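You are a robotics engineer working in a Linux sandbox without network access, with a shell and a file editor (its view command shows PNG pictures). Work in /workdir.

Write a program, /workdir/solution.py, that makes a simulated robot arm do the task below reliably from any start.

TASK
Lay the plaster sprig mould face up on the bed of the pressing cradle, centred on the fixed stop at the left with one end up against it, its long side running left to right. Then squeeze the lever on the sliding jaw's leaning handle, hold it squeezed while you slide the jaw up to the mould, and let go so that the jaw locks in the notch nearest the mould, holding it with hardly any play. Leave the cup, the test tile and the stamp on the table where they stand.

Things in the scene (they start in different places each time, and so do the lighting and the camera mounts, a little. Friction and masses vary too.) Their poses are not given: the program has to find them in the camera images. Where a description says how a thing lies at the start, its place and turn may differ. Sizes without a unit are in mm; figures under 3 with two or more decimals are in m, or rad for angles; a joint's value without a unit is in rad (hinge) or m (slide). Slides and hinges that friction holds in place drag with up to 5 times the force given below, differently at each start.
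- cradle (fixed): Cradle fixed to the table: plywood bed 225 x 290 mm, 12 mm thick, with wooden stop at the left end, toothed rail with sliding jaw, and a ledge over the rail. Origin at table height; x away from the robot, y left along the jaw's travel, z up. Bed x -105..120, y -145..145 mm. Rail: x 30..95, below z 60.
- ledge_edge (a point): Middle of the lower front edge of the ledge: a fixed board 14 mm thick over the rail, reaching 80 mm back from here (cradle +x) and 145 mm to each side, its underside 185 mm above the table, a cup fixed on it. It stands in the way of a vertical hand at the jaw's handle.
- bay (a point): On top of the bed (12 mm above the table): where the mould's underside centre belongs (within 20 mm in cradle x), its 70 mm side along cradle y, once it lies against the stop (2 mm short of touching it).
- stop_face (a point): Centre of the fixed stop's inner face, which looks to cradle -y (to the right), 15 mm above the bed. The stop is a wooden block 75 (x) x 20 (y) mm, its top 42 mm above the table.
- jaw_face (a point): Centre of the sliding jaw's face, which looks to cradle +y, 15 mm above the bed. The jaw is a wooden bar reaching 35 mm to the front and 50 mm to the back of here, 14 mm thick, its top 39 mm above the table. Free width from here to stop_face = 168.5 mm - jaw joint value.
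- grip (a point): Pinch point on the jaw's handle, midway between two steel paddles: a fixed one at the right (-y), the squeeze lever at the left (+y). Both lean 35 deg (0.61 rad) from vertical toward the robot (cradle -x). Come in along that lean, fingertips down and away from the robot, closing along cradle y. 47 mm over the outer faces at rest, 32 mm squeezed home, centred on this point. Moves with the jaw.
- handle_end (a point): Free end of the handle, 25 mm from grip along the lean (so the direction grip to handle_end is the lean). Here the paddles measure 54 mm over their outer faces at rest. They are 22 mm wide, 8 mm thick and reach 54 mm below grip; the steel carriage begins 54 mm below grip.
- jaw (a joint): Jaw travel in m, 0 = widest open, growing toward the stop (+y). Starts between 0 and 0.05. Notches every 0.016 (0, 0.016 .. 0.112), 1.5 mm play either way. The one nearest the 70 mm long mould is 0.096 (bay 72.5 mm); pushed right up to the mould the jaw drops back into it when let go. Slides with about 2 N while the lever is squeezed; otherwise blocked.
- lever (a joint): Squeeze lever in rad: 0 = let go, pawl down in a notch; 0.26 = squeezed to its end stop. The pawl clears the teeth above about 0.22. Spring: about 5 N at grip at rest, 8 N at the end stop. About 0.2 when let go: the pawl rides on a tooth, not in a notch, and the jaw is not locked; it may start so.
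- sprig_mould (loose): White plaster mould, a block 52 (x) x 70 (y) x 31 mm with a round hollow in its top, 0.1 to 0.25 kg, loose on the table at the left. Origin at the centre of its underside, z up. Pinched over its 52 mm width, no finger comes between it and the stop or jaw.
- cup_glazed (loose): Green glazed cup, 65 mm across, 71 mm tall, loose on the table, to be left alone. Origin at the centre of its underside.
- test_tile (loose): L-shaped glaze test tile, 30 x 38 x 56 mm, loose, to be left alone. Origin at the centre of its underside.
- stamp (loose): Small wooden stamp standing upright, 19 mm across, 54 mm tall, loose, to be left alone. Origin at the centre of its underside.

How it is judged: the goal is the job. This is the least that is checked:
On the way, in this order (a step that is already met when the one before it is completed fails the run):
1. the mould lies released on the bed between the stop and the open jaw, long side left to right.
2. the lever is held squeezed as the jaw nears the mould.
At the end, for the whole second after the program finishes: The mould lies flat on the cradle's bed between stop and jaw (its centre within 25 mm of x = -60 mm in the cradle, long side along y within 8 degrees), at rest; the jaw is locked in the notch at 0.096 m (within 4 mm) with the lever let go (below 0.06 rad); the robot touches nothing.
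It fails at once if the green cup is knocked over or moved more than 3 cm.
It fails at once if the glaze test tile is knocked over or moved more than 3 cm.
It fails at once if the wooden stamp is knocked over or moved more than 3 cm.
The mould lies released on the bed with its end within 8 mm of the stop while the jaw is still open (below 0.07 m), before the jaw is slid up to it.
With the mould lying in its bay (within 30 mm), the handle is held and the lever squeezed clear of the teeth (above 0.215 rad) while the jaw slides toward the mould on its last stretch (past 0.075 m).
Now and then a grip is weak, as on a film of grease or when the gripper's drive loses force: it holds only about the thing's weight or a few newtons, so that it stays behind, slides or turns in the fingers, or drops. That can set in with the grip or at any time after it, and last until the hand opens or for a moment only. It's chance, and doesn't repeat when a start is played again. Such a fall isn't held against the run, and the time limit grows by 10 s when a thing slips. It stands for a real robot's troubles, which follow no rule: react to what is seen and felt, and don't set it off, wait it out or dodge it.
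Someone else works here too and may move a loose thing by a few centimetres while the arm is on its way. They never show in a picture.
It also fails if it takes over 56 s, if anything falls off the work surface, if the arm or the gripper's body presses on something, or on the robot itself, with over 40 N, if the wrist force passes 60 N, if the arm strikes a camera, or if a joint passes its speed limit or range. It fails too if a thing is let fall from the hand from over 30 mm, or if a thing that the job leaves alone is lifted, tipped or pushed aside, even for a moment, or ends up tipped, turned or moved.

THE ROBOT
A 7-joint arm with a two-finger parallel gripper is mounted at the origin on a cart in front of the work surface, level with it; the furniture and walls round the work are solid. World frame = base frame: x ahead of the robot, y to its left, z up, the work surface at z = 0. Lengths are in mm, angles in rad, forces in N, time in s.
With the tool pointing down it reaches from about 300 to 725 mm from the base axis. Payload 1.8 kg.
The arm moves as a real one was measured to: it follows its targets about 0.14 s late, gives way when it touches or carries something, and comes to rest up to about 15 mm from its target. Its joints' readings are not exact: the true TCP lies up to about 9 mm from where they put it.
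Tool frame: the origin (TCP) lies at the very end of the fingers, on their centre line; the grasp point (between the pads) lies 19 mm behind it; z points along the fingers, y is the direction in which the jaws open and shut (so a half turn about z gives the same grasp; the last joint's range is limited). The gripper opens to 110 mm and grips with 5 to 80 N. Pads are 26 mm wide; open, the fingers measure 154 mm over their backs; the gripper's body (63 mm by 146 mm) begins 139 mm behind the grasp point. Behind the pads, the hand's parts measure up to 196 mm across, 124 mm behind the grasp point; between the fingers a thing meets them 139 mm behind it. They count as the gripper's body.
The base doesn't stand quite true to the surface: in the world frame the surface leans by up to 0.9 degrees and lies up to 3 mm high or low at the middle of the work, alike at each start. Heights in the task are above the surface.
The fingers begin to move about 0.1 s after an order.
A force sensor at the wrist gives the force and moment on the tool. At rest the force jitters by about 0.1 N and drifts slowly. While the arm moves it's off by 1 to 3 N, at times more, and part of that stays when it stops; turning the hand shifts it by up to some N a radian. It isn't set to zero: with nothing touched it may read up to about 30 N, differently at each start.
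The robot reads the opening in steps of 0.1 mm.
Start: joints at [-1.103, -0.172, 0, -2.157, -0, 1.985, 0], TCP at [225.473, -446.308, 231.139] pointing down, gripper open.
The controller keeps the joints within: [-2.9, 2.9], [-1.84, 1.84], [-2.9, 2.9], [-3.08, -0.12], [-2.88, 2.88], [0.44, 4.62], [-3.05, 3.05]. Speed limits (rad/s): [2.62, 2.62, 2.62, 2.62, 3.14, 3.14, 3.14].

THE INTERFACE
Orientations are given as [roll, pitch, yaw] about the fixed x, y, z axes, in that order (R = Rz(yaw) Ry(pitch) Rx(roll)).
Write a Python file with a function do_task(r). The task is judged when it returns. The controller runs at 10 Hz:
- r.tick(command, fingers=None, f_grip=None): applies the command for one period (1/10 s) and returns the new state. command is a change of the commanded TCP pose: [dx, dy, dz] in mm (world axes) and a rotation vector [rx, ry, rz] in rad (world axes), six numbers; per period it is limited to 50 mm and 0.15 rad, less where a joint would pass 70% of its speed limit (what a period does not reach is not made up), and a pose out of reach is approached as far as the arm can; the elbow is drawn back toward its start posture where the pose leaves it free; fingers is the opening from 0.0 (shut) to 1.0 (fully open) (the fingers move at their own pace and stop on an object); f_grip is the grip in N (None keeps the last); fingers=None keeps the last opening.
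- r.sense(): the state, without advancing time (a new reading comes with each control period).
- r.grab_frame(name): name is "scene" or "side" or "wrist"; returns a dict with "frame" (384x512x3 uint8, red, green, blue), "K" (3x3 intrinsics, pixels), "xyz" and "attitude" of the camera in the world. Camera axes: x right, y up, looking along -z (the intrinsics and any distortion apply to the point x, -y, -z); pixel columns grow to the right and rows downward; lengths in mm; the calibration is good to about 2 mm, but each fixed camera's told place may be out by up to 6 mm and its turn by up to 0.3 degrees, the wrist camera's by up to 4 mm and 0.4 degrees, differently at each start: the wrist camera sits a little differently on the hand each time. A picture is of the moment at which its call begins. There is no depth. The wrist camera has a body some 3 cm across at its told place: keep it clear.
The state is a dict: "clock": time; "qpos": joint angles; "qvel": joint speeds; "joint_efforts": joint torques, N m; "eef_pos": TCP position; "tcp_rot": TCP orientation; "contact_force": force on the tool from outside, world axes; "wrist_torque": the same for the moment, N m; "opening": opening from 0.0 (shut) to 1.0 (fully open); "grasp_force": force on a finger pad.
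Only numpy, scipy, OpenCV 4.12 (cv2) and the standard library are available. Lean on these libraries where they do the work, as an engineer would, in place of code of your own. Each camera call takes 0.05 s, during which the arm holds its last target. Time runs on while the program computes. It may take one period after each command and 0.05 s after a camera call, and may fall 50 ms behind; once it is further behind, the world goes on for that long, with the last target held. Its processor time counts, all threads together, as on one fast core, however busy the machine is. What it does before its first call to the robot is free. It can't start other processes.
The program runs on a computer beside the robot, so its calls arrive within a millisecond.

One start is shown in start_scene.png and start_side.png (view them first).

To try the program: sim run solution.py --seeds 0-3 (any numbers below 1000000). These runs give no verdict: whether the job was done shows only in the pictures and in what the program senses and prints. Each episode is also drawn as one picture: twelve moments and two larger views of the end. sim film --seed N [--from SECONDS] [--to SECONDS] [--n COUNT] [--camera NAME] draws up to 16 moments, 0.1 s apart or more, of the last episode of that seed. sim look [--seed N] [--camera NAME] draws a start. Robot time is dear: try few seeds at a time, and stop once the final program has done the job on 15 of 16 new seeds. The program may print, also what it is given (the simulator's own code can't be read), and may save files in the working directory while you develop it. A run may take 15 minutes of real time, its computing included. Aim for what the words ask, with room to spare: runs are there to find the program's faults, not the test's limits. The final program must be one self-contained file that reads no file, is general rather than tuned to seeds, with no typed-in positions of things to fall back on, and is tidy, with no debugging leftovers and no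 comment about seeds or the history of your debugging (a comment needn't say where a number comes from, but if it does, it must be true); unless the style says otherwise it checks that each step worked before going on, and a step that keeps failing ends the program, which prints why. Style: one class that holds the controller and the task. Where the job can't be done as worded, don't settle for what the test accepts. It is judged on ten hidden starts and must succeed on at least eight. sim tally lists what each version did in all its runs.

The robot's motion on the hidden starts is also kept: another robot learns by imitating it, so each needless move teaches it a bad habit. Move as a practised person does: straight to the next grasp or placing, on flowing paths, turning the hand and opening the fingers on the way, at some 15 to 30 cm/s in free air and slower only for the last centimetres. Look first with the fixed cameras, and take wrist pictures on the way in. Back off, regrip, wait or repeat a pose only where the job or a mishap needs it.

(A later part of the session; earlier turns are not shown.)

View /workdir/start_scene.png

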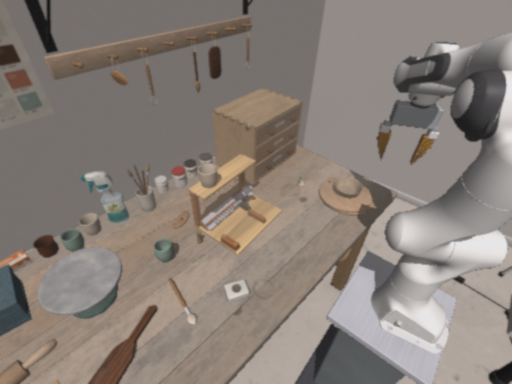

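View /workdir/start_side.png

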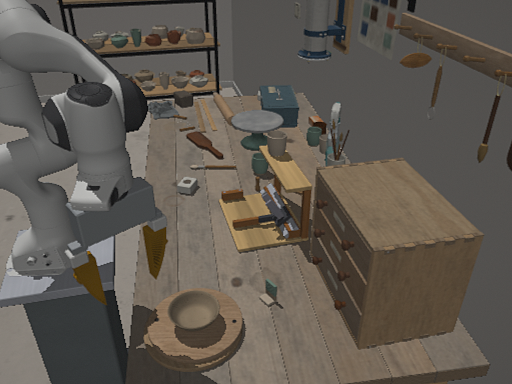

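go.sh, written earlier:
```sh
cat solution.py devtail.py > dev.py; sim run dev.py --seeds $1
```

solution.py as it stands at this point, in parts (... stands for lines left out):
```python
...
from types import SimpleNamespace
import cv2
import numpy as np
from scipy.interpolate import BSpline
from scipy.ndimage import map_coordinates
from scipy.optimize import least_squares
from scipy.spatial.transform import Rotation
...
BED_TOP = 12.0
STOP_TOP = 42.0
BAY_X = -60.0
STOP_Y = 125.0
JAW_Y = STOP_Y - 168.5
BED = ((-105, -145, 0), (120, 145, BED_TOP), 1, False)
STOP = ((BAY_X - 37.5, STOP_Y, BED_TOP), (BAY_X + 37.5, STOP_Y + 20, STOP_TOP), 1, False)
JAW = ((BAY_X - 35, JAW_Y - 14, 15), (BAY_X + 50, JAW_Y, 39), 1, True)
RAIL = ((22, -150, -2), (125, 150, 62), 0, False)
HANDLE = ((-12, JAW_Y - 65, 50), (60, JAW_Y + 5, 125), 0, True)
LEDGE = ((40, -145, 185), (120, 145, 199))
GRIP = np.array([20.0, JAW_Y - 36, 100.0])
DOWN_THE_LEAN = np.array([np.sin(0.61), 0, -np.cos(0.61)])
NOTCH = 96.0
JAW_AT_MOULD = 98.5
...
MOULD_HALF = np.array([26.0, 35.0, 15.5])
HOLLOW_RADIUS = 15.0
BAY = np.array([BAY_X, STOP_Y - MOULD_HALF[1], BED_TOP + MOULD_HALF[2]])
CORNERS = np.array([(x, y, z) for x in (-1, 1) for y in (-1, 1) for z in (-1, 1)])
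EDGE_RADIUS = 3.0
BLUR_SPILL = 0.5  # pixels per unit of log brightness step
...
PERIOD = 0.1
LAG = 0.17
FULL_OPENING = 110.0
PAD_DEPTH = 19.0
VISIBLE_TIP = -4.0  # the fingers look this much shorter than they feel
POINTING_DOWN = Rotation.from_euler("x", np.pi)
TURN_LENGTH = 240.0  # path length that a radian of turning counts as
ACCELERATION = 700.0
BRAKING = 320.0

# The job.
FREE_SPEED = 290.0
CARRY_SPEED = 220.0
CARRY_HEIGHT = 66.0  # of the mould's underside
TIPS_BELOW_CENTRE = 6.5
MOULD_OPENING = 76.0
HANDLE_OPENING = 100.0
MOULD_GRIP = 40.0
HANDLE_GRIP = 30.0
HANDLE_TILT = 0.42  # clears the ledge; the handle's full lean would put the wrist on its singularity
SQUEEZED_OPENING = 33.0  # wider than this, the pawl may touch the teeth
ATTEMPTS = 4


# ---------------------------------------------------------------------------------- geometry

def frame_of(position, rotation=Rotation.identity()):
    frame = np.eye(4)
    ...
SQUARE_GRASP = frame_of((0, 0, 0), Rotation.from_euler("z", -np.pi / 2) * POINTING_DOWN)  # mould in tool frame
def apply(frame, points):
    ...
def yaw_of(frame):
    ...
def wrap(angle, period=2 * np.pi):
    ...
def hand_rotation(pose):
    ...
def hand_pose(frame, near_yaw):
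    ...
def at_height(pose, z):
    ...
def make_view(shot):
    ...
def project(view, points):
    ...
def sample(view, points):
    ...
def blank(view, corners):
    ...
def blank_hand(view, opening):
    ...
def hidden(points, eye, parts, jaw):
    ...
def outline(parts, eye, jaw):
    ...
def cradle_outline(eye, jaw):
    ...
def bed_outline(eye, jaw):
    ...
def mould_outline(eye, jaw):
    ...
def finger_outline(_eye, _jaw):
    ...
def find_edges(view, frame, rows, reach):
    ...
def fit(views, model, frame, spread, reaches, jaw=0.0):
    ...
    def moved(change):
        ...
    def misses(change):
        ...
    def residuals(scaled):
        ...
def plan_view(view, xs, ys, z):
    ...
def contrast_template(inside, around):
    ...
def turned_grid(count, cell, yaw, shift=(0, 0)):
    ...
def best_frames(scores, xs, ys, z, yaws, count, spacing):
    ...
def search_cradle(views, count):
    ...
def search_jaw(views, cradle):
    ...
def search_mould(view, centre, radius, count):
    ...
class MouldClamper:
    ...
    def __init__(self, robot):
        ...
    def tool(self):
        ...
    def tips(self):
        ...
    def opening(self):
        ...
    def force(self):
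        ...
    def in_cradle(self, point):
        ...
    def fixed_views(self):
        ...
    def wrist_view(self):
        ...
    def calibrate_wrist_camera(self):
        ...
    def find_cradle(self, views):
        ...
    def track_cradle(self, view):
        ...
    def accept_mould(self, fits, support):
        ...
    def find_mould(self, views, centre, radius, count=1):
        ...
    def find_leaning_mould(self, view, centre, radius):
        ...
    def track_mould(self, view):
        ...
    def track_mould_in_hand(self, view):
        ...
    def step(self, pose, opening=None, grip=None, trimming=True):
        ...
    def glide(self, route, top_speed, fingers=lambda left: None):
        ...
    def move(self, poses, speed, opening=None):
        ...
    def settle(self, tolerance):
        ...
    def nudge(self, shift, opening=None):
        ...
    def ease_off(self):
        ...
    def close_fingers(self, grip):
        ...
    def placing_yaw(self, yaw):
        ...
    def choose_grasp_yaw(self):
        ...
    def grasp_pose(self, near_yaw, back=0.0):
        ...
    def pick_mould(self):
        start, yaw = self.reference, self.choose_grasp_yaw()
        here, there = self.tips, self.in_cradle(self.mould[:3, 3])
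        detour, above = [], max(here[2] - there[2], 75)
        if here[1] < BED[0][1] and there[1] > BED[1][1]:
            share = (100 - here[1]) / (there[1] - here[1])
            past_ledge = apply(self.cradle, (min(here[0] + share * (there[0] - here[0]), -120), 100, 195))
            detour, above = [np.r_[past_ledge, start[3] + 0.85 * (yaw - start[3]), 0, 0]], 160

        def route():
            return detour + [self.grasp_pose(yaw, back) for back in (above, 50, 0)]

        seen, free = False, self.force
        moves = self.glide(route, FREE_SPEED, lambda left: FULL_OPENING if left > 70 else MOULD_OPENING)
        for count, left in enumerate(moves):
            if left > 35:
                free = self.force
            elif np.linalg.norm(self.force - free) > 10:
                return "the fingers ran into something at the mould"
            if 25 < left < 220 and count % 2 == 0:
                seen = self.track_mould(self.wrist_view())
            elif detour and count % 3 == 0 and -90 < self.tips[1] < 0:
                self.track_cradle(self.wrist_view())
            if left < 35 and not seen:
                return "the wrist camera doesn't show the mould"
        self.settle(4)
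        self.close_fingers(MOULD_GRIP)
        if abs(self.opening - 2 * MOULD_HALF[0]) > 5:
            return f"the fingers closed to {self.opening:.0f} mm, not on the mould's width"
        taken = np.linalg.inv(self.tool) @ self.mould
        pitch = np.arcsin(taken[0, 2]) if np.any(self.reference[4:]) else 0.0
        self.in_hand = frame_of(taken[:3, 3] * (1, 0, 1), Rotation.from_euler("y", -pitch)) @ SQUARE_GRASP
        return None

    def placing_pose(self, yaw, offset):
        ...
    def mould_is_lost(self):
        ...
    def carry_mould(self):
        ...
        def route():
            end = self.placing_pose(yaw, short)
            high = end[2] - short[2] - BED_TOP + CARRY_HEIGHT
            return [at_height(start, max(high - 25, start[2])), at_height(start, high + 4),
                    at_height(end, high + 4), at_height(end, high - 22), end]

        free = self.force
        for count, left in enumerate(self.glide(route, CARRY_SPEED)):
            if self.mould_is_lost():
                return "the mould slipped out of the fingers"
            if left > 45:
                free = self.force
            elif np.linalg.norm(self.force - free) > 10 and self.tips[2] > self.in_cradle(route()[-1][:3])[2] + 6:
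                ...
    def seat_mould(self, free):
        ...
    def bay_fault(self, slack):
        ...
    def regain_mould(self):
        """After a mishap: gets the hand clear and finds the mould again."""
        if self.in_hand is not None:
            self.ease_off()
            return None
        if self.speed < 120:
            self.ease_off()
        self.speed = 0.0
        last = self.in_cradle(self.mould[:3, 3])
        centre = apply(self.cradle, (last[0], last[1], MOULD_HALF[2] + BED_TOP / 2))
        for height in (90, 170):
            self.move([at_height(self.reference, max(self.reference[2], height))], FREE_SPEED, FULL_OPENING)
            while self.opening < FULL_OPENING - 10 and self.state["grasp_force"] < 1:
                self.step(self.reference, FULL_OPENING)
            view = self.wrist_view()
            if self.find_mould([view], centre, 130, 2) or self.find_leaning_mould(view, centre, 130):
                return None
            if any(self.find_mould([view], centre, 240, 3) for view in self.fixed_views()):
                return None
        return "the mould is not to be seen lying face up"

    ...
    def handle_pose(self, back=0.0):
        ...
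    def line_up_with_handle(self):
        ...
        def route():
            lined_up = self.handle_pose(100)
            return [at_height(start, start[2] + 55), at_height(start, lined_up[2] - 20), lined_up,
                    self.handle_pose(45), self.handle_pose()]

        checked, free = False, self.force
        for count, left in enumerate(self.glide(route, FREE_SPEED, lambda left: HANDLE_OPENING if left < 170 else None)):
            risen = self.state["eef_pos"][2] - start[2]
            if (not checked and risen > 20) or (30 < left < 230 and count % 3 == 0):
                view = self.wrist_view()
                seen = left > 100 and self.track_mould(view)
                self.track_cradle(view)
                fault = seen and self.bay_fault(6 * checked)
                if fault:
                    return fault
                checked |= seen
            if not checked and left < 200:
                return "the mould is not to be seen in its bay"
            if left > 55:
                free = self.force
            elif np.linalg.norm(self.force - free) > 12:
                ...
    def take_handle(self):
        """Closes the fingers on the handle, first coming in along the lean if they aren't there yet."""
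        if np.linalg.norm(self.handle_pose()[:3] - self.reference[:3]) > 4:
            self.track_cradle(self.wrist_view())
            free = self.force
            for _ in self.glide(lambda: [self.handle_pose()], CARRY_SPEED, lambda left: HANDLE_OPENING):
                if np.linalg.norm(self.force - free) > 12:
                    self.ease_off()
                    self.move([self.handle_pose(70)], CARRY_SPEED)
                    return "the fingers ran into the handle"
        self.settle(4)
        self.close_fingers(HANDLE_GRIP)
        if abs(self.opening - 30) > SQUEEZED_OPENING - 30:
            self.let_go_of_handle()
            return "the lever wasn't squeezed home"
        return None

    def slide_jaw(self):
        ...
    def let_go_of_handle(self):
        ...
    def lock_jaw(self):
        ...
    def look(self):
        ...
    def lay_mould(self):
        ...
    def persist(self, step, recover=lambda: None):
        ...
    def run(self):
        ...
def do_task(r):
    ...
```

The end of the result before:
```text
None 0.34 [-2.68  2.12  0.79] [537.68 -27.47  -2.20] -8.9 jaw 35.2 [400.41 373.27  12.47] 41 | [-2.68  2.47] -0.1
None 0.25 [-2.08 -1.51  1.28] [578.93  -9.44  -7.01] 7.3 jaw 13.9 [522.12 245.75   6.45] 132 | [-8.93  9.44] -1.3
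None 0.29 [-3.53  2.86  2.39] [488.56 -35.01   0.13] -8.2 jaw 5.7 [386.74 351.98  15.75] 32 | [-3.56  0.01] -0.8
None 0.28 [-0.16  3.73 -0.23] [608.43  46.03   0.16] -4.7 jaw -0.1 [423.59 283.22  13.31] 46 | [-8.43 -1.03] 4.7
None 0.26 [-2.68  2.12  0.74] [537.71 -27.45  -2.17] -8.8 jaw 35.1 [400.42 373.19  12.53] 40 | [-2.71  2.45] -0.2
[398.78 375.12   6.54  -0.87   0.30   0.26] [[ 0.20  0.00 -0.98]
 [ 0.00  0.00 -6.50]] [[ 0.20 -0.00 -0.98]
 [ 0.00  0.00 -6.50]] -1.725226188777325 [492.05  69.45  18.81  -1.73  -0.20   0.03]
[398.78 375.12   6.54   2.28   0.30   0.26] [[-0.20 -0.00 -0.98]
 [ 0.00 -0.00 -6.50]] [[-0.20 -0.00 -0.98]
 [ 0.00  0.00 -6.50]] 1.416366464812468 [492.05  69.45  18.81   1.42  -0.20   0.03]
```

```bash
cd /workdir; cat > ed.py <<'E'
class Ed:
    def __enter__(s): s.s=open('/workdir/solution.py').read();return s
    def __exit__(s,t,*a):
        if t is None: open('/workdir/solution.py','w').write(s.s)
    def rep(s,a,b):
        assert s.s.count(a)==1,(s.s.count(a),a);s.s=s.s.replace(a,b)
    def between(s,a,b,new):
        i=s.s.index(a);j=s.s.index(b,i) if b else len(s.s);s.s=s.s[:i]+new+s.s[j:]
E
python3 - <<'E'
from ed import Ed
with Ed() as e:
    e.rep('''lambda left: FULL_OPENING if left > 70 else MOULD_OPENING)
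        for count, left in enumerate(moves):
            if left > 35:
                free = self.force
            elif np.linalg.norm(self.force - free) > 10:
                return "the fingers ran into something at the mould"
''','''lambda left: None if left > 70 else MOULD_OPENING)
        for count, left in enumerate(moves):
            if np.linalg.norm(self.force - free) > BUMP:
                return "the hand ran into something on its way to the mould"
            if left > 35:
                free += 0.4 * (self.force - free)
''')
    e.rep("ATTEMPTS = 4","BUMP = 12.0\nATTEMPTS = 4")
    e.s=e.s.replace("free) > 12:","free) > BUMP:").replace("free) > 10 and","free) > BUMP and")
    e.rep('''FREE_SPEED, FULL_OPENING)
            while self.opening < FULL_OPENING - 10 and self.state["grasp_force"] < 1:
                self.step(self.reference, FULL_OPENING)
''','''FREE_SPEED, LOOKING_OPENING)
            for _ in range(4):
                if self.opening < LOOKING_OPENING - 5:
                    self.step(self.reference)
''')
    e.rep("HANDLE_OPENING = ","LOOKING_OPENING = 86.0  # any wider, the hand might touch the ledge from over the bay\nHANDLE_OPENING = ")
E
sh go.sh 1-3; python3 rd.py 1
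```

```text
seed 1: ran (15.87 s, 0.07 s of it while the program computed)
  peaks (forces smoothed over 0.04 s; joint_speed as a share of its limit): {'wrist_N': 14.2, 'joint_speed': 0.31}
  printed:
    /workdir/runs/r003.pkl
    The mould is clamped.
seed 2: ran (15.6 s, 0.1 s of it while the program computed)
  peaks (forces smoothed over 0.04 s; joint_speed as a share of its limit): {'wrist_N': 11.3, 'joint_speed': 0.38}; upsets: ['sprig_mould was moved 19 mm at 3.2 s']
  printed:
    /workdir/runs/r002.pkl
    The mould is clamped.
seed 3: ran (16.12 s, 0.07 s of it while the program computed)
  peaks (forces smoothed over 0.04 s; joint_speed as a share of its limit): {'wrist_N': 15.44, 'joint_speed': 0.26}; upsets: ['sprig_mould was moved 25 mm at 3.1 s']
  printed:
    /workdir/runs/r001.pkl
    The mould is clamped.
seed 1 drawn, picture: /workdir/pics/film_10_1.png
seed 2 drawn, picture: /workdir/pics/film_10_2.png
seed 3 drawn, picture: /workdir/pics/film_10_3.png
3 run
      fit 0 calibrate_wrist_camera finger_outline [-277.2 -448.0  224.2] [179.9   0.5 -64.4] jaw 0.0 sup 1.00 hits 56/0  19ms
      fit 2 find_cradle cradle_outline [  0.4  -4.8 -10.4] [-0.0 -0.0 -0.5] jaw -2.3 sup 0.84 hits 401/96  77ms
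      fit 2 find_mould mould_outline [-111.2  325.4    2.3] [ -0.2  -0.4 159.4] jaw 0.0 sup 1.00 hits 180/0  31ms
      fit 2 find_mould mould_outline [69.1 87.1 10.1] [0.4 0.3 1.1] jaw 0.0 sup 0.51 hits 92/0  31ms
      fit 2 find_mould mould_outline [105.3  79.7   8.6] [0.4 0.3 2.5] jaw 0.0 sup 0.37 hits 66/0  31ms
0.33 glide/pick_mould           [-275.8 -447.8  224.6] e [-1.1 -5.1  0.3] tr [0.0 0.0 0.0] F [0.0 0.0 0.0] w 110.0 g 0.0 yaw -62
0.42 glide/pick_mould           [-274.9 -446.4  223.6] e [ -2.4 -14.1   0.1] tr [ 0.2  0.8 -0.0] F [-0.1  0.1 -0.2] w 110.0 g 0.0 yaw -60
0.53 glide/pick_mould           [-272.4 -441.0  220.9] e [ -3.2 -24.4  -1.5] tr [0.2 1.3 0.1] F [-0.2 -1.6  0.6] w 110.0 g 0.0 yaw -57
0.62 glide/pick_mould           [-268.4 -429.8  217.7] e [ -3.6 -33.9  -3.1] tr [0.0 1.4 0.3] F [-0.4 -0.5  1.7] w 110.0 g 0.0 yaw -52
0.72 glide/pick_mould           [-263.3 -412.7  215.7] e [ -3.1 -38.5  -3.5] tr [-0.1  1.5  0.5] F [ 0.1  0.9 -0.0] w 110.0 g 0.0 yaw -48
0.82 glide/pick_mould           [-257.9 -392.0  214.9] e [ -2.4 -39.3  -2.7] tr [-0.2  1.5  0.6] F [ 1.2  2.0 -2.1] w 110.0 g 0.0 yaw -43
0.93 glide/pick_mould           [-252.8 -369.6  214.9] e [ -1.9 -38.6  -1.1] tr [-0.3  1.6  0.7] F [ 0.1  0.4 -0.0] w 110.0 g 0.0 yaw -39
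1.02 glide/pick_mould           [-247.9 -346.9  214.7] e [ -1.6 -37.6   0.4] tr [-0.4  1.6  0.8] F [-0.2  1.9  0.1] w 110.0 g 0.0 yaw -35
1.12 glide/pick_mould           [-243.5 -324.6  213.9] e [ -1.8 -37.0   1.2] tr [-0.6  1.7  0.9] F [ 0.4  0.2 -1.3] w 110.0 g 0.0 yaw -30
1.23 glide/pick_mould           [-239.1 -302.7  212.4] e [ -2.1 -36.8   1.4] tr [-0.7  1.7  0.9] F [-0.2 -0.2  0.0] w 110.0 g 0.0 yaw -26
1.32 glide/pick_mould           [-234.9 -280.6  210.6] e [ -2.5 -36.4   1.2] tr [-0.9  1.7  1.0] F [ 0.2 -0.2  0.8] w 110.0 g 0.0 yaw -21
1.43 glide/pick_mould           [-230.6 -258.4  208.8] e [ -2.8 -36.1   1.1] tr [-1.0  1.6  1.0] F [1.3 0.2 1.3] w 110.0 g 0.0 yaw -17
1.52 glide/pick_mould           [-226.1 -236.2  207.1] e [ -2.9 -35.8   1.0] tr [-1.1  1.6  1.0] F [-1.0 -1.5 -0.5] w 110.0 g 0.0 yaw -12
1.62 glide/pick_mould           [-221.5 -214.0  205.5] e [ -3.0 -35.4   1.2] tr [-1.2  1.6  1.1] F [-0.8 -0.4  0.9] w 110.0 g 0.0 yaw -8
1.73 glide/pick_mould           [-216.8 -191.8  204.0] e [ -3.0 -35.1   1.4] tr [-1.3  1.6  1.1] F [ 2.4 -0.5  1.8] w 110.0 g 0.0 yaw -4
1.82 glide/pick_mould           [-212.2 -169.5  202.5] e [ -3.1 -34.8   1.6] tr [-1.4  1.5  1.2] F [ 0.3 -0.7  0.7] w 110.0 g 0.0 yaw 1
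1.93 glide/pick_mould           [-207.6 -147.3  200.9] e [ -3.1 -34.6   1.8] tr [-1.6  1.4  1.2] F [ 0.8 -1.1 -0.9] w 110.0 g 0.0 yaw 5
2.02 glide/pick_mould           [-202.9 -125.0  199.3] e [ -3.2 -34.5   1.9] tr [-1.7  1.4  1.2] F [-1.4  0.8  1.3] w 110.0 g 0.0 yaw 9
2.12 glide/pick_mould           [-198.2 -102.7  197.7] e [ -3.2 -34.4   2.1] tr [-1.8  1.3  1.2] F [-0.3 -0.1  1.4] w 110.0 g 0.0 yaw 14
2.23 glide/pick_mould           [-193.7  -80.3  196.0] e [ -3.5 -34.2   2.2] tr [-1.9  1.2  1.3] F [ 0.7 -0.5  0.5] w 110.0 g 0.0 yaw 18
2.33 glide/pick_mould           [-189.9  -57.6  194.3] e [ -4.5 -33.8   2.4] tr [-2.0  1.1  1.3] F [1.6 0.4 0.4] w 110.0 g 0.0 yaw 22
2.42 glide/pick_mould           [-186.8  -34.8  192.9] e [ -6.1 -33.5   2.8] tr [-2.1  1.1  1.3] F [ 0.3 -1.4  1.7] w 110.0 g 0.0 yaw 26
      fit 3 track_cradle bed_outline [ 1.1  0.1 -1.1] [-0.1 -0.0 -0.2] jaw -1.6 sup 0.96 hits 128/50  27ms
2.58 glide/pick_mould           [-183.0   -5.8  192.0] e [ -7.2 -26.9   3.8] tr [-2.1  0.9  1.3] F [-0.4 -0.2 -1.1] w 110.0 g 0.0 yaw 31
2.67 glide/pick_mould           [-180.0   10.9  192.0] e [ -9.0 -33.0   5.7] tr [-2.1  0.9  1.3] F [ 0.8  0.4 -1.5] w 110.0 g 0.0 yaw 35
2.77 glide/pick_mould           [-176.3   29.6  191.2] e [-10.1 -37.0   6.8] tr [-2.1  0.9  1.2] F [ 0.7 -1.1  0.8] w 110.0 g 0.0 yaw 39
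2.88 glide/pick_mould           [-172.7   50.3  188.4] e [-11.5 -39.3   6.1] tr [-2.0  0.9  1.1] F [-0.0 -1.3 -1.1] w 110.0 g 0.0 yaw 43
2.98 glide/pick_mould           [-169.3   71.9  185.0] e [-13.1 -40.9   4.9] tr [-1.9  0.9  1.1] F [-0.2 -0.8 -0.9] w 110.0 g 0.0 yaw 47
3.08 glide/pick_mould           [-165.0   94.2  182.5] e [-13.8 -42.2   4.5] tr [-1.8  0.9  1.0] F [-3.3 -1.4  0.3] w 110.0 g 0.0 yaw 51
3.17 glide/pick_mould           [-159.8  117.2  180.6] e [-13.8 -43.1   4.9] tr [-1.7  1.0  1.0] F [-0.9  1.7 -0.9] w 110.0 g 0.0 yaw 54
3.27 glide/pick_mould           [-154.4  141.5  178.8] e [-13.6 -43.4   5.7] tr [-1.6  1.1  1.0] F [ 0.6  0.6 -0.8] w 110.0 g 0.0 yaw 58
3.38 glide/pick_mould           [-149.0  167.1  176.7] e [-13.8 -43.4   6.6] tr [-1.5  1.1  1.0] F [-0.7 -0.7 -0.2] w 110.0 g 0.0 yaw 61
3.48 glide/pick_mould           [-144.0  193.9  174.2] e [-14.5 -42.9   8.2] tr [-1.4  1.1  0.9] F [-0.4  0.7  1.1] w 110.0 g 0.0 yaw 63
3.58 glide/pick_mould           [-138.6  220.2  170.9] e [-14.8 -42.7  11.2] tr [-1.3  1.1  0.9] F [-1.5  0.8  1.1] w 110.0 g 0.0 yaw 65
      fit 4 track_mould mould_outline [-109.7  325.0    2.3] [ -0.2  -0.4 159.1] jaw 0.0 sup 0.01 hits 1/0  16ms
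      fit 4 find_mould mould_outline [-124.8  353.4   12.3] [ -0.3  -0.4 159.7] jaw 0.0 sup 1.00 hits 90/0  19ms
3.73 glide/pick_mould           [-131.8  254.7  163.3] e [ -9.2 -41.2  10.0] tr [-1.1  1.1  0.8] F [ 0.7 -0.0  0.9] w 110.0 g 0.0 yaw 67
3.83 glide/pick_mould           [-128.3  277.1  157.6] e [ -5.2 -51.2  15.1] tr [-1.0  1.1  0.8] F [ 1.7 -0.8  0.0] w 110.0 g 0.0 yaw 69
      fit 5 track_mould mould_outline [-125.2  353.3   12.9] [ -0.3  -0.4 159.7] jaw 0.0 sup 1.00 hits 78/0  8ms
3.98 glide/pick_mould           [-127.8  315.6  145.9] e [ -3.0 -35.5  23.3] tr [-0.9  1.2  0.7] F [-0.0 -1.0  2.4] w 110.0 g 0.0 yaw 71
4.08 glide/pick_mould           [-127.9  335.9  132.9] e [ -3.1 -16.8  37.6] tr [-0.7  1.3  0.7] F [-0.6  1.3  1.6] w 110.0 g 0.0 yaw 71
      fit 6 track_mould mould_outline [-125.5  353.1   14.7] [ -0.3  -0.4 159.3] jaw 0.0 sup 1.00 hits 90/0  11ms
4.22 glide/pick_mould           [-129.5  350.5  102.8] e [-4.4 -2.1 29.8] tr [-0.6  1.5  0.7] F [ 1.1  0.9 -0.3] w 110.0 g 0.0 yaw 71
4.33 glide/pick_mould           [-127.9  353.1   83.5] e [-2.6  0.3 31.0] tr [-0.4  1.6  0.6] F [ 0.8 -0.1 -0.8] w 86.1 g 0.0 yaw 71
      fit 7 track_mould mould_outline [-125.6  353.5   16.2] [ -0.3  -0.5 159.6] jaw 0.0 sup 1.00 hits 90/0  12ms
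4.47 glide/pick_mould           [-125.7  352.7   56.6] e [-0.3 -0.6 18.9] tr [-0.2  1.5  0.6] F [0.1 0.8 0.2] w 76.4 g 0.0 yaw 71
4.58 glide/pick_mould           [-124.9  352.5   42.9] e [ 0.6 -0.9 16.6] tr [-0.1  1.5  0.6] F [0.0 0.5 0.3] w 76.1 g 0.0 yaw 71
4.67 glide/pick_mould           [-124.8  352.8   31.6] e [ 0.8 -0.6 13.3] tr [-0.2  1.7  1.0] F [ 0.4  0.2 -0.1] w 76.0 g 0.0 yaw 71
4.78 glide/pick_mould           [-125.3  353.5   22.6] e [0.3 0.0 9.9] tr [-0.5  1.8  1.9] F [-0.4 -0.0 -0.8] w 76.0 g 0.0 yaw 71
4.88 glide/pick_mould           [-126.1  354.3   16.4] e [-0.5  0.8  6.7] tr [-0.5  1.8  2.3] F [ 0.3  1.0 -0.9] w 76.0 g 0.0 yaw 71
4.97 settle/pick_mould          [-126.6  355.0   12.8] e [-1.0  1.5  3.1] tr [-0.4  1.5  2.4] F [-0.4  0.3 -0.5] w 76.0 g 0.0 yaw 71
5.08 close_fingers/pick_mould   [-126.6  355.3   11.7] e [-1.0  1.8  2.0] tr [-0.0  1.0  2.1] F [ 0.3 -0.5  0.1] w 76.0 g 0.0 yaw 71
5.17 close_fingers/pick_mould   [-125.8  355.5   11.5] e [-0.2  2.0  1.8] tr [-0.0  1.0  2.1] F [-3.6  3.1  2.8] w 50.2 g 17.5 yaw 71
5.28 close_fingers/pick_mould   [-125.4  355.5   11.5] e [0.2 2.0 1.7] tr [-0.0  1.0  2.1] F [-1.2 -0.3  6.0] w 49.5 g 40.0 yaw 71
5.38 glide/carry_mould          [-125.3  355.6   11.6] e [ 0.3  2.1 -5.2] tr [-0.0  1.0  2.1] F [-0.7  0.3  2.0] w 49.5 g 40.0 yaw 71
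5.47 glide/carry_mould          [-124.9  355.5   11.9] e [  0.6   2.1 -18.8] tr [-0.1  0.3  1.4] F [-0.4  0.4 -2.4] w 49.5 g 40.0 yaw 71
5.58 glide/carry_mould          [-124.0  354.2   15.2] e [  1.4   1.0 -36.5] tr [-0.3 -0.1  1.4] F [ 0.2 -0.1 -3.0] w 49.5 g 40.0 yaw 71
      fit 8 track_mould_in_hand mould_outline [-124.8  352.2   19.0] [ -0.4   0.0 159.4] jaw 0.0 sup 0.98 hits 64/0  15ms
5.72 glide/carry_mould          [-122.4  352.0   32.5] e [  1.9   2.7 -39.3] tr [-0.4 -0.2  1.8] F [-0.9  0.5 -0.7] w 49.5 g 40.0 yaw 71
5.83 glide/carry_mould          [-120.6  349.2   49.0] e [ -1.2  19.7 -27.8] tr [-0.6 -0.1  2.8] F [ 0.0  1.6 -1.5] w 49.5 g 40.0 yaw 73
5.92 glide/carry_mould          [-115.4  340.2   64.5] e [ -1.2  31.0 -14.4] tr [-0.8  0.0  3.6] F [-2.0  3.3 -0.4] w 49.5 g 40.0 yaw 74
      fit 9 track_mould_in_hand mould_outline [-116.2  338.4   68.8] [ -0.3   0.4 160.2] jaw 0.0 sup 1.00 hits 65/0  20ms
6.08 glide/carry_mould          [-105.5  317.6   76.9] e [ 3.7 28.7 -3.1] tr [-1.3  0.2  4.2] F [ 0.3 -0.3 -0.1] w 49.5 g 40.0 yaw 76
6.17 glide/carry_mould          [-101.8  300.5   78.0] e [ 2.2 32.1 -2.5] tr [-1.9 -0.1  4.3] F [-0.8 -0.9 -0.8] w 49.5 g 40.0 yaw 77
6.28 glide/carry_mould          [-99.1 280.5  76.7] e [-0.1 32.4 -4.1] tr [-2.5 -0.2  4.3] F [-0.6  1.9 -1.9] w 49.5 g 40.0 yaw 79
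      fit 10 track_mould_in_hand mould_outline [-99.8 278.7  80.7] [ -0.2   0.4 164.7] jaw 0.0 sup 1.00 hits 66/0  27ms
6.42 glide/carry_mould          [-94.5 251.0  75.2] e [-0.6 23.3 -5.5] tr [-3.0 -0.1  4.6] F [ 0.6 -0.2 -2.6] w 49.5 g 40.0 yaw 80
6.53 glide/carry_mould          [-91.5 234.2  75.3] e [-2.7 26.9 -5.3] tr [-3.4  0.0  4.9] F [-1.8  0.5 -2.4] w 49.5 g 40.0 yaw 82
6.62 glide/carry_mould          [-87.9 216.1  75.7] e [-4.2 29.3 -4.5] tr [-3.7  0.2  5.2] F [ 0.4  2.1 -0.6] w 49.5 g 40.0 yaw 83
      fit 11 track_mould_in_hand mould_outline [-88.3 214.4  80.1] [  0.5  -0.2 169.4] jaw 0.0 sup 1.00 hits 65/0  24ms
      fit 11 track_cradle bed_outline [-0.1  0.7 -0.8] [-0.1  0.0 -0.4] jaw -1.6 sup 0.92 hits 24/0  32ms
6.78 glide/carry_mould          [-82.5 189.4  76.5] e [-3.9 22.9 -3.1] tr [-4.0  0.5  5.5] F [ 1.1  1.1 -1.3] w 49.5 g 40.0 yaw 85
6.88 glide/carry_mould          [-79.4 173.8  76.8] e [-5.9 27.7 -1.9] tr [-4.1  0.6  5.8] F [-0.7  0.6 -1.9] w 49.5 g 40.0 yaw 86
6.97 glide/carry_mould          [-75.6 156.7  76.5] e [-7.2 30.9 -0.8] tr [-4.2  0.8  6.0] F [ 0.4  1.4 -1.5] w 49.5 g 40.0 yaw 88
      fit 12 track_mould_in_hand mould_outline [-75.9 154.6  79.7] [ -0.4  -0.6 173.8] jaw 0.0 sup 1.00 hits 65/0  28ms
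      fit 12 track_cradle bed_outline [ 0.8  1.2 -1.2] [-0.1  0.0  0.0] jaw -1.6 sup 0.93 hits 14/0  47ms
7.12 glide/carry_mould          [-69.7 130.9  75.2] e [-6.4 25.4  0.4] tr [-4.3  1.0  6.2] F [ 1.1  0.1 -2.9] w 49.5 g 40.0 yaw 90
7.22 glide/carry_mould          [-66.1 115.9  73.7] e [-7.2 28.3  4.4] tr [-4.3  0.9  6.3] F [ 0.9  0.6 -1.7] w 49.5 g 40.0 yaw 91
7.33 glide/carry_mould          [-62.5 100.8  71.1] e [-4.0 14.8 16.9] tr [-4.2  0.9  6.5] F [ 0.5 -2.0 -0.5] w 49.5 g 40.0 yaw 91
      fit 13 track_mould_in_hand mould_outline [-62.7  98.7  74.0] [ -1.6  -0.3 177.8] jaw 0.0 sup 1.00 hits 65/0  20ms
      fit 13 track_cradle bed_outline [ 1.6  1.0 -0.6] [-0.0  0.0 -0.5] jaw -1.0 sup 0.70 hits 74/26  25ms
7.47 glide/carry_mould          [-62.2  88.8  62.9] e [-3.6  2.7 19.7] tr [-4.2  0.8  6.8] F [ 0.8 -0.8 -0.7] w 49.5 g 40.0 yaw 91
7.58 glide/carry_mould          [-63.8  88.3  55.4] e [-5.2  2.1 19.9] tr [-3.2  0.1  5.3] F [-0.1 -0.0 -1.4] w 49.5 g 40.0 yaw 91
7.67 glide/carry_mould          [-64.7  88.5  46.6] e [-6.1  2.2 16.4] tr [-1.4 -0.6  3.0] F [-0.8 -0.8 -1.1] w 49.5 g 40.0 yaw 91
7.78 glide/carry_mould          [-64.7  88.6  37.8] e [-6.0  2.3 10.3] tr [ 0.7 -1.4  1.0] F [-0.6 -1.3 -1.7] w 49.5 g 40.0 yaw 91
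7.88 nudge/seat_mould           [-64.8  88.5  29.9] e [-6.2 -0.7  4.9] tr [ 2.8 -2.2 -0.4] F [-0.1 -0.9 -0.7] w 49.5 g 40.0 yaw 91
7.97 nudge/seat_mould           [-65.1  89.3  23.9] e [-6.5 -3.0  1.4] tr [ 2.8 -2.2 -0.4] F [-0.5  0.1 -1.9] w 49.5 g 40.0 yaw 91
8.07 nudge/seat_mould           [-64.3  91.0  21.5] e [-5.6 -4.2  1.4] tr [ 2.8 -2.2 -0.4] F [ 0.9 -0.5 -0.4] w 49.5 g 40.0 yaw 91
8.18 nudge/seat_mould           [-62.9  92.5  21.3] e [-4.3 -5.7  3.8] tr [ 2.8 -2.2 -0.4] F [-3.1 -3.9  7.9] w 49.5 g 39.9 yaw 91
8.28 nudge/seat_mould           [-62.9  92.5  21.3] e [-4.3 -8.7  3.8] tr [ 2.8 -2.2 -0.4] F [-1.8 -4.3  4.4] w 49.5 g 40.0 yaw 91
8.38 nudge/seat_mould           [-62.8  92.5  21.3] e [ -4.2 -11.7   3.8] tr [ 2.8 -2.2 -0.4] F [-1.6 -5.7  4.2] w 49.5 g 40.0 yaw 91
8.47 nudge/seat_mould           [-62.8  92.5  21.3] e [ -4.2 -14.7   3.8] tr [ 2.8 -2.2 -0.4] F [-1.8 -7.0  4.9] w 49.5 g 40.0 yaw 91
8.57 nudge/seat_mould           [-62.7  92.6  21.4] e [ -4.1 -17.7   3.8] tr [ 2.8 -2.2 -0.4] F [-2.0 -8.3  5.1] w 49.5 g 40.0 yaw 91
8.68 nudge/seat_mould           [-62.7  92.3  21.4] e [ 0.0 -0.2 -0.0] tr [ 2.8 -2.2 -0.4] F [-1.7 -2.2  3.1] w 49.5 g 40.0 yaw 91
8.78 nudge/seat_mould           [-62.6  92.2  21.4] e [ 0.1 -0.3  0.0] tr [ 2.8 -2.2 -0.4] F [-0.2  0.2  0.0] w 66.1 g 0.0 yaw 91
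8.88 glide/line_up_with_handle  [-62.6  92.4  21.4] e [ 0.0 -0.1 -7.0] tr [ 2.8 -2.2 -0.4] F [-0.4 -0.3 -0.2] w 69.5 g 0.0 yaw 91
8.97 glide/line_up_with_handle  [-62.0  92.7  22.0] e [  0.6   0.3 -20.4] tr [ 2.7 -2.2 -0.4] F [ 0.4 -0.2 -0.6] w 70.0 g 0.0 yaw 91
9.07 glide/line_up_with_handle  [-61.3  92.5  26.5] e [  1.2   0.3 -36.8] tr [ 2.6 -2.2 -0.1] F [ 0.4  0.8 -1.7] w 70.0 g 0.0 yaw 91
9.18 glide/line_up_with_handle  [-60.2  92.2  39.7] e [  2.1   0.2 -51.7] tr [ 2.5 -2.2  0.4] F [ 0.7 -0.5 -0.9] w 70.0 g 0.0 yaw 91
9.28 glide/line_up_with_handle  [-58.1  92.3  63.0] e [  3.8   1.6 -56.6] tr [ 2.4 -2.2  0.6] F [-1.1 -0.5 -1.8] w 70.0 g 0.0 yaw 90
      fit 14 track_mould mould_outline [-62.7  90.0  25.2] [   0.4    0.1 -179.2] jaw 0.0 sup 0.86 hits 77/0  12ms
      fit 14 track_cradle bed_outline [ 2.0  0.6 -2.7] [ 0.0 -0.0 -0.5] jaw 2.7 sup 0.75 hits 85/29  47ms
9.43 glide/line_up_with_handle  [-52.8  91.6 105.1] e [  6.9  11.1 -28.6] tr [ 2.3 -2.2  0.8] F [-1.1  0.9  1.9] w 70.0 g 0.0 yaw 85
9.53 glide/line_up_with_handle  [-49.5  86.9 125.2] e [  7.8  17.8 -15.7] tr [ 2.1 -2.2  1.0] F [-0.4 -0.2  2.5] w 70.0 g 0.0 yaw 79
9.62 glide/line_up_with_handle  [-45.9  77.9 138.1] e [ 9.0 20.4 -7.6] tr [ 1.9 -2.3  1.1] F [-0.3  0.4  2.2] w 70.0 g 0.0 yaw 73
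9.72 glide/line_up_with_handle  [-45.0  65.9 144.3] e [ 7.4 19.9 -4.8] tr [ 1.6 -2.3  1.0] F [-0.3 -0.2  0.5] w 70.0 g 0.0 yaw 67
9.82 glide/line_up_with_handle  [-43.5  53.2 146.9] e [ 6.4 18.9 -4.9] tr [ 1.3 -2.3  1.0] F [-0.0 -0.2  0.5] w 70.0 g 0.0 yaw 61
9.93 glide/line_up_with_handle  [-41.6  40.8 147.9] e [ 5.8 18.1 -6.0] tr [ 1.0 -2.3  1.0] F [ 1.2 -0.3  1.0] w 70.0 g 0.0 yaw 55
10.03 glide/line_up_with_handle  [-39.6  28.5 148.8] e [ 5.4 17.5 -6.7] tr [ 0.8 -2.2  1.0] F [-0.8  1.6 -0.8] w 70.0 g 0.0 yaw 49
10.12 glide/line_up_with_handle  [-37.4  16.0 150.0] e [ 5.1 16.7 -6.7] tr [ 0.6 -2.2  1.1] F [-1.0  1.5 -0.8] w 70.0 g 0.0 yaw 43
10.22 glide/line_up_with_handle  [-35.2   3.1 151.4] e [ 4.6 15.4 -6.3] tr [ 0.4 -2.1  1.2] F [ 0.4 -0.1  0.5] w 70.0 g 0.0 yaw 37
10.32 glide/line_up_with_handle  [-33.0 -10.1 152.8] e [ 4.0 14.0 -5.7] tr [ 0.2 -2.0  1.3] F [-1.0 -1.5 -0.3] w 70.0 g 0.0 yaw 31
10.43 glide/line_up_with_handle  [-30.8 -22.0 153.9] e [ 3.1 13.7 -4.9] tr [-0.0 -1.9  1.4] F [-1.8 -0.8 -1.0] w 70.0 g 0.0 yaw 25
      fit 15 track_mould mould_outline [-64.0  90.2  26.0] [   0.4    0.1 -179.0] jaw 0.0 sup 1.00 hits 90/0  11ms
      fit 15 track_cradle bed_outline [ 0.7  0.1 -0.5] [-0.0  0.0 -0.1] jaw -0.8 sup 0.94 hits 102/46  27ms
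10.57 glide/line_up_with_handle  [-28.8 -37.2 154.3] e [ 1.7  9.6 -4.8] tr [-0.2 -1.7  1.5] F [-0.2  0.4 -0.8] w 70.0 g 0.0 yaw 19
10.68 glide/line_up_with_handle  [-26.1 -45.0 154.8] e [ 0.4 13.3 -3.2] tr [-0.4 -1.6  1.6] F [-0.9  0.6 -1.1] w 92.1 g 0.0 yaw 12
10.78 glide/line_up_with_handle  [-22.1 -54.0 154.9] e [-0.9 15.7 -0.3] tr [-0.5 -1.5  1.7] F [-0.6  1.2 -2.0] w 99.1 g 0.0 yaw 6
      fit 16 track_mould mould_outline [-64.4  89.8  27.0] [   0.4    0.1 -179.1] jaw 0.0 sup 0.98 hits 58/0  12ms
      fit 16 track_cradle bed_outline [ 0.4  0.1 -0.6] [-0.0  0.0 -0.1] jaw -1.3 sup 0.95 hits 104/46  23ms
10.93 glide/line_up_with_handle  [-18.6 -68.1 153.8] e [-4.9 11.5  6.1] tr [-0.7 -1.4  1.8] F [-0.4  0.1  0.4] w 100.0 g 0.0 yaw 2
11.03 glide/line_up_with_handle  [-14.8 -74.8 152.6] e [-14.0   5.7  22.9] tr [-0.8 -1.4  1.9] F [-1.3  0.3  1.5] w 100.0 g 0.0 yaw 1
11.12 glide/line_up_with_handle  [ -9.0 -80.4 146.2] e [-19.1   0.2  32.2] tr [-0.9 -1.4  1.8] F [-0.5  0.9 -0.4] w 100.0 g 0.0 yaw 1
      fit 17 track_cradle bed_outline [0.0 0.0 0.0] [-0.0  0.0 -0.0] jaw -1.1 sup 0.97 hits 100/45  27ms
11.28 glide/line_up_with_handle  [ -1.7 -83.7 125.1] e [-19.6  -3.1  22.1] tr [-1.0 -1.4  1.4] F [-0.5  0.4 -1.2] w 100.0 g 0.0 yaw 1
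11.38 glide/line_up_with_handle  [  3.0 -82.5 111.1] e [-20.5  -1.9  16.1] tr [ 0.9 -0.8 -0.2] F [0.5 1.0 0.1] w 100.0 g 0.0 yaw 1
11.47 glide/line_up_with_handle  [  9.7 -80.4  99.9] e [-17.7   0.2  10.6] tr [ 4.2 -0.2 -1.0] F [-1.1  0.7 -0.8] w 100.0 g 0.0 yaw 1
11.57 glide/line_up_with_handle  [ 17.4 -79.0  91.6] e [-12.8   1.6   6.2] tr [ 7.5 -0.3 -0.8] F [-0.3  1.0  0.0] w 100.0 g 0.0 yaw 1
11.68 glide/line_up_with_handle  [ 24.8 -78.8  86.0] e [-6.1  1.8  1.5] tr [10.1 -0.8 -0.2] F [ 0.3 -0.1 -0.2] w 100.0 g 0.0 yaw 1
11.78 settle/take_handle         [ 30.7 -79.5  82.9] e [-0.2  1.1 -1.5] tr [11.3 -1.5  0.6] F [ 0.2  0.0 -0.6] w 100.0 g 0.0 yaw 1
11.88 close_fingers/take_handle  [ 34.3 -80.8  82.1] e [ 3.4 -0.1 -2.3] tr [11.2 -1.8  1.3] F [ 0.9  0.6 -0.2] w 100.0 g 0.0 yaw 1
11.97 close_fingers/take_handle  [ 35.8 -81.7  82.7] e [ 4.9 -1.1 -1.8] tr [11.2 -1.8  1.3] F [ 0.0  0.7 -0.0] w 74.1 g 0.3 yaw 1
12.07 close_fingers/take_handle  [ 36.5 -78.7  82.8] e [ 5.7  1.9 -1.6] tr [11.2 -1.8  1.3] F [-4.7 -1.4  4.2] w 34.4 g 8.9 yaw 1
12.18 close_fingers/take_handle  [ 36.4 -78.6  82.8] e [ 5.6  2.0 -1.6] tr [11.2 -1.8  1.3] F [-6.1  2.5  6.6] w 29.4 g 30.0 yaw 1
12.28 close_fingers/take_handle  [ 36.4 -78.6  82.8] e [ 5.6  2.0 -1.6] tr [11.2 -1.8  1.3] F [-6.1  2.5  6.3] w 29.4 g 30.0 yaw 1
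12.38 nudge/slide_jaw            [ 36.4 -78.6  82.8] e [ 5.6 -3.9 -1.6] tr [11.2 -1.8  1.3] F [-6.8  1.0  6.3] w 29.4 g 30.0 yaw 1
12.47 nudge/slide_jaw            [ 36.5 -78.2  82.8] e [  5.6 -15.6  -1.6] tr [11.2 -1.8  1.3] F [-9.2 -3.3  7.2] w 29.4 g 30.0 yaw 1
12.57 nudge/slide_jaw            [ 36.5 -74.4  82.8] e [  5.6 -27.8  -1.6] tr [11.2 -1.8  1.3] F [-10.9  -4.3   9.3] w 29.4 g 30.0 yaw 1
12.68 nudge/slide_jaw            [ 36.5 -63.5  82.8] e [  5.6 -32.9  -1.6] tr [11.2 -1.8  1.3] F [-10.6  -3.5   9.8] w 29.4 g 30.0 yaw 1
12.78 nudge/slide_jaw            [ 36.3 -47.0  82.9] e [  5.5 -32.4  -1.5] tr [11.2 -1.8  1.3] F [-10.1  -4.0   8.8] w 29.4 g 30.0 yaw 1
12.88 nudge/slide_jaw            [ 36.2 -28.5  83.0] e [  5.3 -28.4  -1.4] tr [11.2 -1.8  1.3] F [-9.9 -3.2  8.9] w 29.4 g 30.0 yaw 1
12.97 nudge/slide_jaw            [ 36.1 -11.1  83.2] e [  5.2 -21.4  -1.3] tr [11.2 -1.8  1.3] F [-8.7 -1.4  8.4] w 29.4 g 30.0 yaw 1
13.07 nudge/slide_jaw            [35.9  2.9 83.2] e [  5.1 -14.1  -1.2] tr [11.2 -1.8  1.3] F [-9.0 -2.9  8.9] w 29.4 g 30.0 yaw 1
13.18 nudge/slide_jaw            [35.9 12.1 83.3] e [ 5.0 -8.4 -1.1] tr [11.2 -1.8  1.3] F [-8.6 -1.6  8.0] w 29.4 g 30.0 yaw 1
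13.28 nudge/slide_jaw            [35.8 17.1 83.3] e [ 4.9 -5.9 -1.1] tr [11.2 -1.8  1.3] F [-9.1 -2.9  8.1] w 29.4 g 30.0 yaw 1
13.38 nudge/slide_jaw            [35.8 19.4 83.3] e [ 4.9 -6.1 -1.1] tr [11.2 -1.8  1.3] F [-8.1 -2.7  8.8] w 29.4 g 30.0 yaw 1
13.47 nudge/slide_jaw            [35.8 19.4 83.3] e [ 4.9 -8.6 -1.1] tr [11.2 -1.8  1.3] F [-8.6 -4.0  8.1] w 29.4 g 30.0 yaw 1
13.57 nudge/slide_jaw            [35.8 19.5 83.3] e [  4.9 -11.1  -1.1] tr [11.2 -1.8  1.3] F [-8.9 -4.4  8.2] w 29.6 g 30.0 yaw 1
13.68 nudge/let_go_of_handle     [35.8 19.4 83.3] e [ 0.0 -0.1  0.0] tr [11.2 -1.8  1.3] F [-9.1 -2.3  8.5] w 29.6 g 30.0 yaw 1
13.78 nudge/let_go_of_handle     [36.1 19.7 83.2] e [ 0.3  0.3 -0.1] tr [11.2 -1.8  1.3] F [-3.0  2.2  0.9] w 37.0 g 4.1 yaw 1
13.88 nudge/let_go_of_handle     [36.9 20.0 82.6] e [ 1.1  0.6 -0.7] tr [11.2 -1.8  1.3] F [-1.8  2.6 -0.1] w 43.1 g 1.5 yaw 1
13.97 nudge/let_go_of_handle     [37.8 20.8 82.1] e [ 2.0  1.3 -1.2] tr [11.2 -1.8  1.3] F [-1.7  3.8 -0.1] w 49.2 g 1.6 yaw 1
14.07 nudge/let_go_of_handle     [38.9 20.9 82.3] e [ 3.1  1.5 -1.0] tr [11.2 -1.8  1.3] F [-1.1  0.7  0.2] w 75.8 g 0.0 yaw 1
14.18 glide/move                 [39.7 19.2 82.9] e [ 8.2 -0.0 -6.0] tr [11.2 -1.8  1.3] F [ 0.2  0.2 -0.0] w 96.9 g 0.0 yaw 1
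14.28 glide/move                 [40.0 17.2 83.3] e [ 17.1  -1.3 -16.6] tr [ 9.9 -1.7  1.5] F [ 0.1  0.6 -0.9] w 99.7 g 0.0 yaw 1
14.38 glide/move                 [39.5 15.6 86.7] e [ 27.2  -2.2 -26.9] tr [ 8.8 -1.3  1.8] F [ 0.7  0.6 -1.0] w 100.0 g 0.0 yaw 1
14.47 glide/move                 [35.9 14.6 95.3] e [ 31.0  -2.7 -27.9] tr [ 7.4 -0.9  2.5] F [ 0.8  0.1 -1.1] w 100.0 g 0.0 yaw 1
14.57 glide/move                 [ 29.7  14.1 108.2] e [ 30.1  -2.9 -21.8] tr [3.5 0.0 4.6] F [ 0.8 -0.7  0.0] w 100.0 g 0.0 yaw 1
14.68 glide/move                 [ 21.4  14.2 121.4] e [ 25.3  -2.5 -13.2] tr [-2.7  1.2  7.3] F [ 0.5 -1.1 -0.3] w 100.0 g 0.0 yaw 1
14.78 glide/move                 [ 11.2  14.8 132.3] e [17.6 -1.7 -5.4] tr [-8.9  2.2  8.6] F [0.3 0.4 1.0] w 100.0 g 0.0 yaw 1
      fit 18 track_cradle bed_outline [-0.6  1.6 -1.1] [ 0.0 -0.0  0.5] jaw 94.9 sup 1.00 hits 51/30  23ms
```

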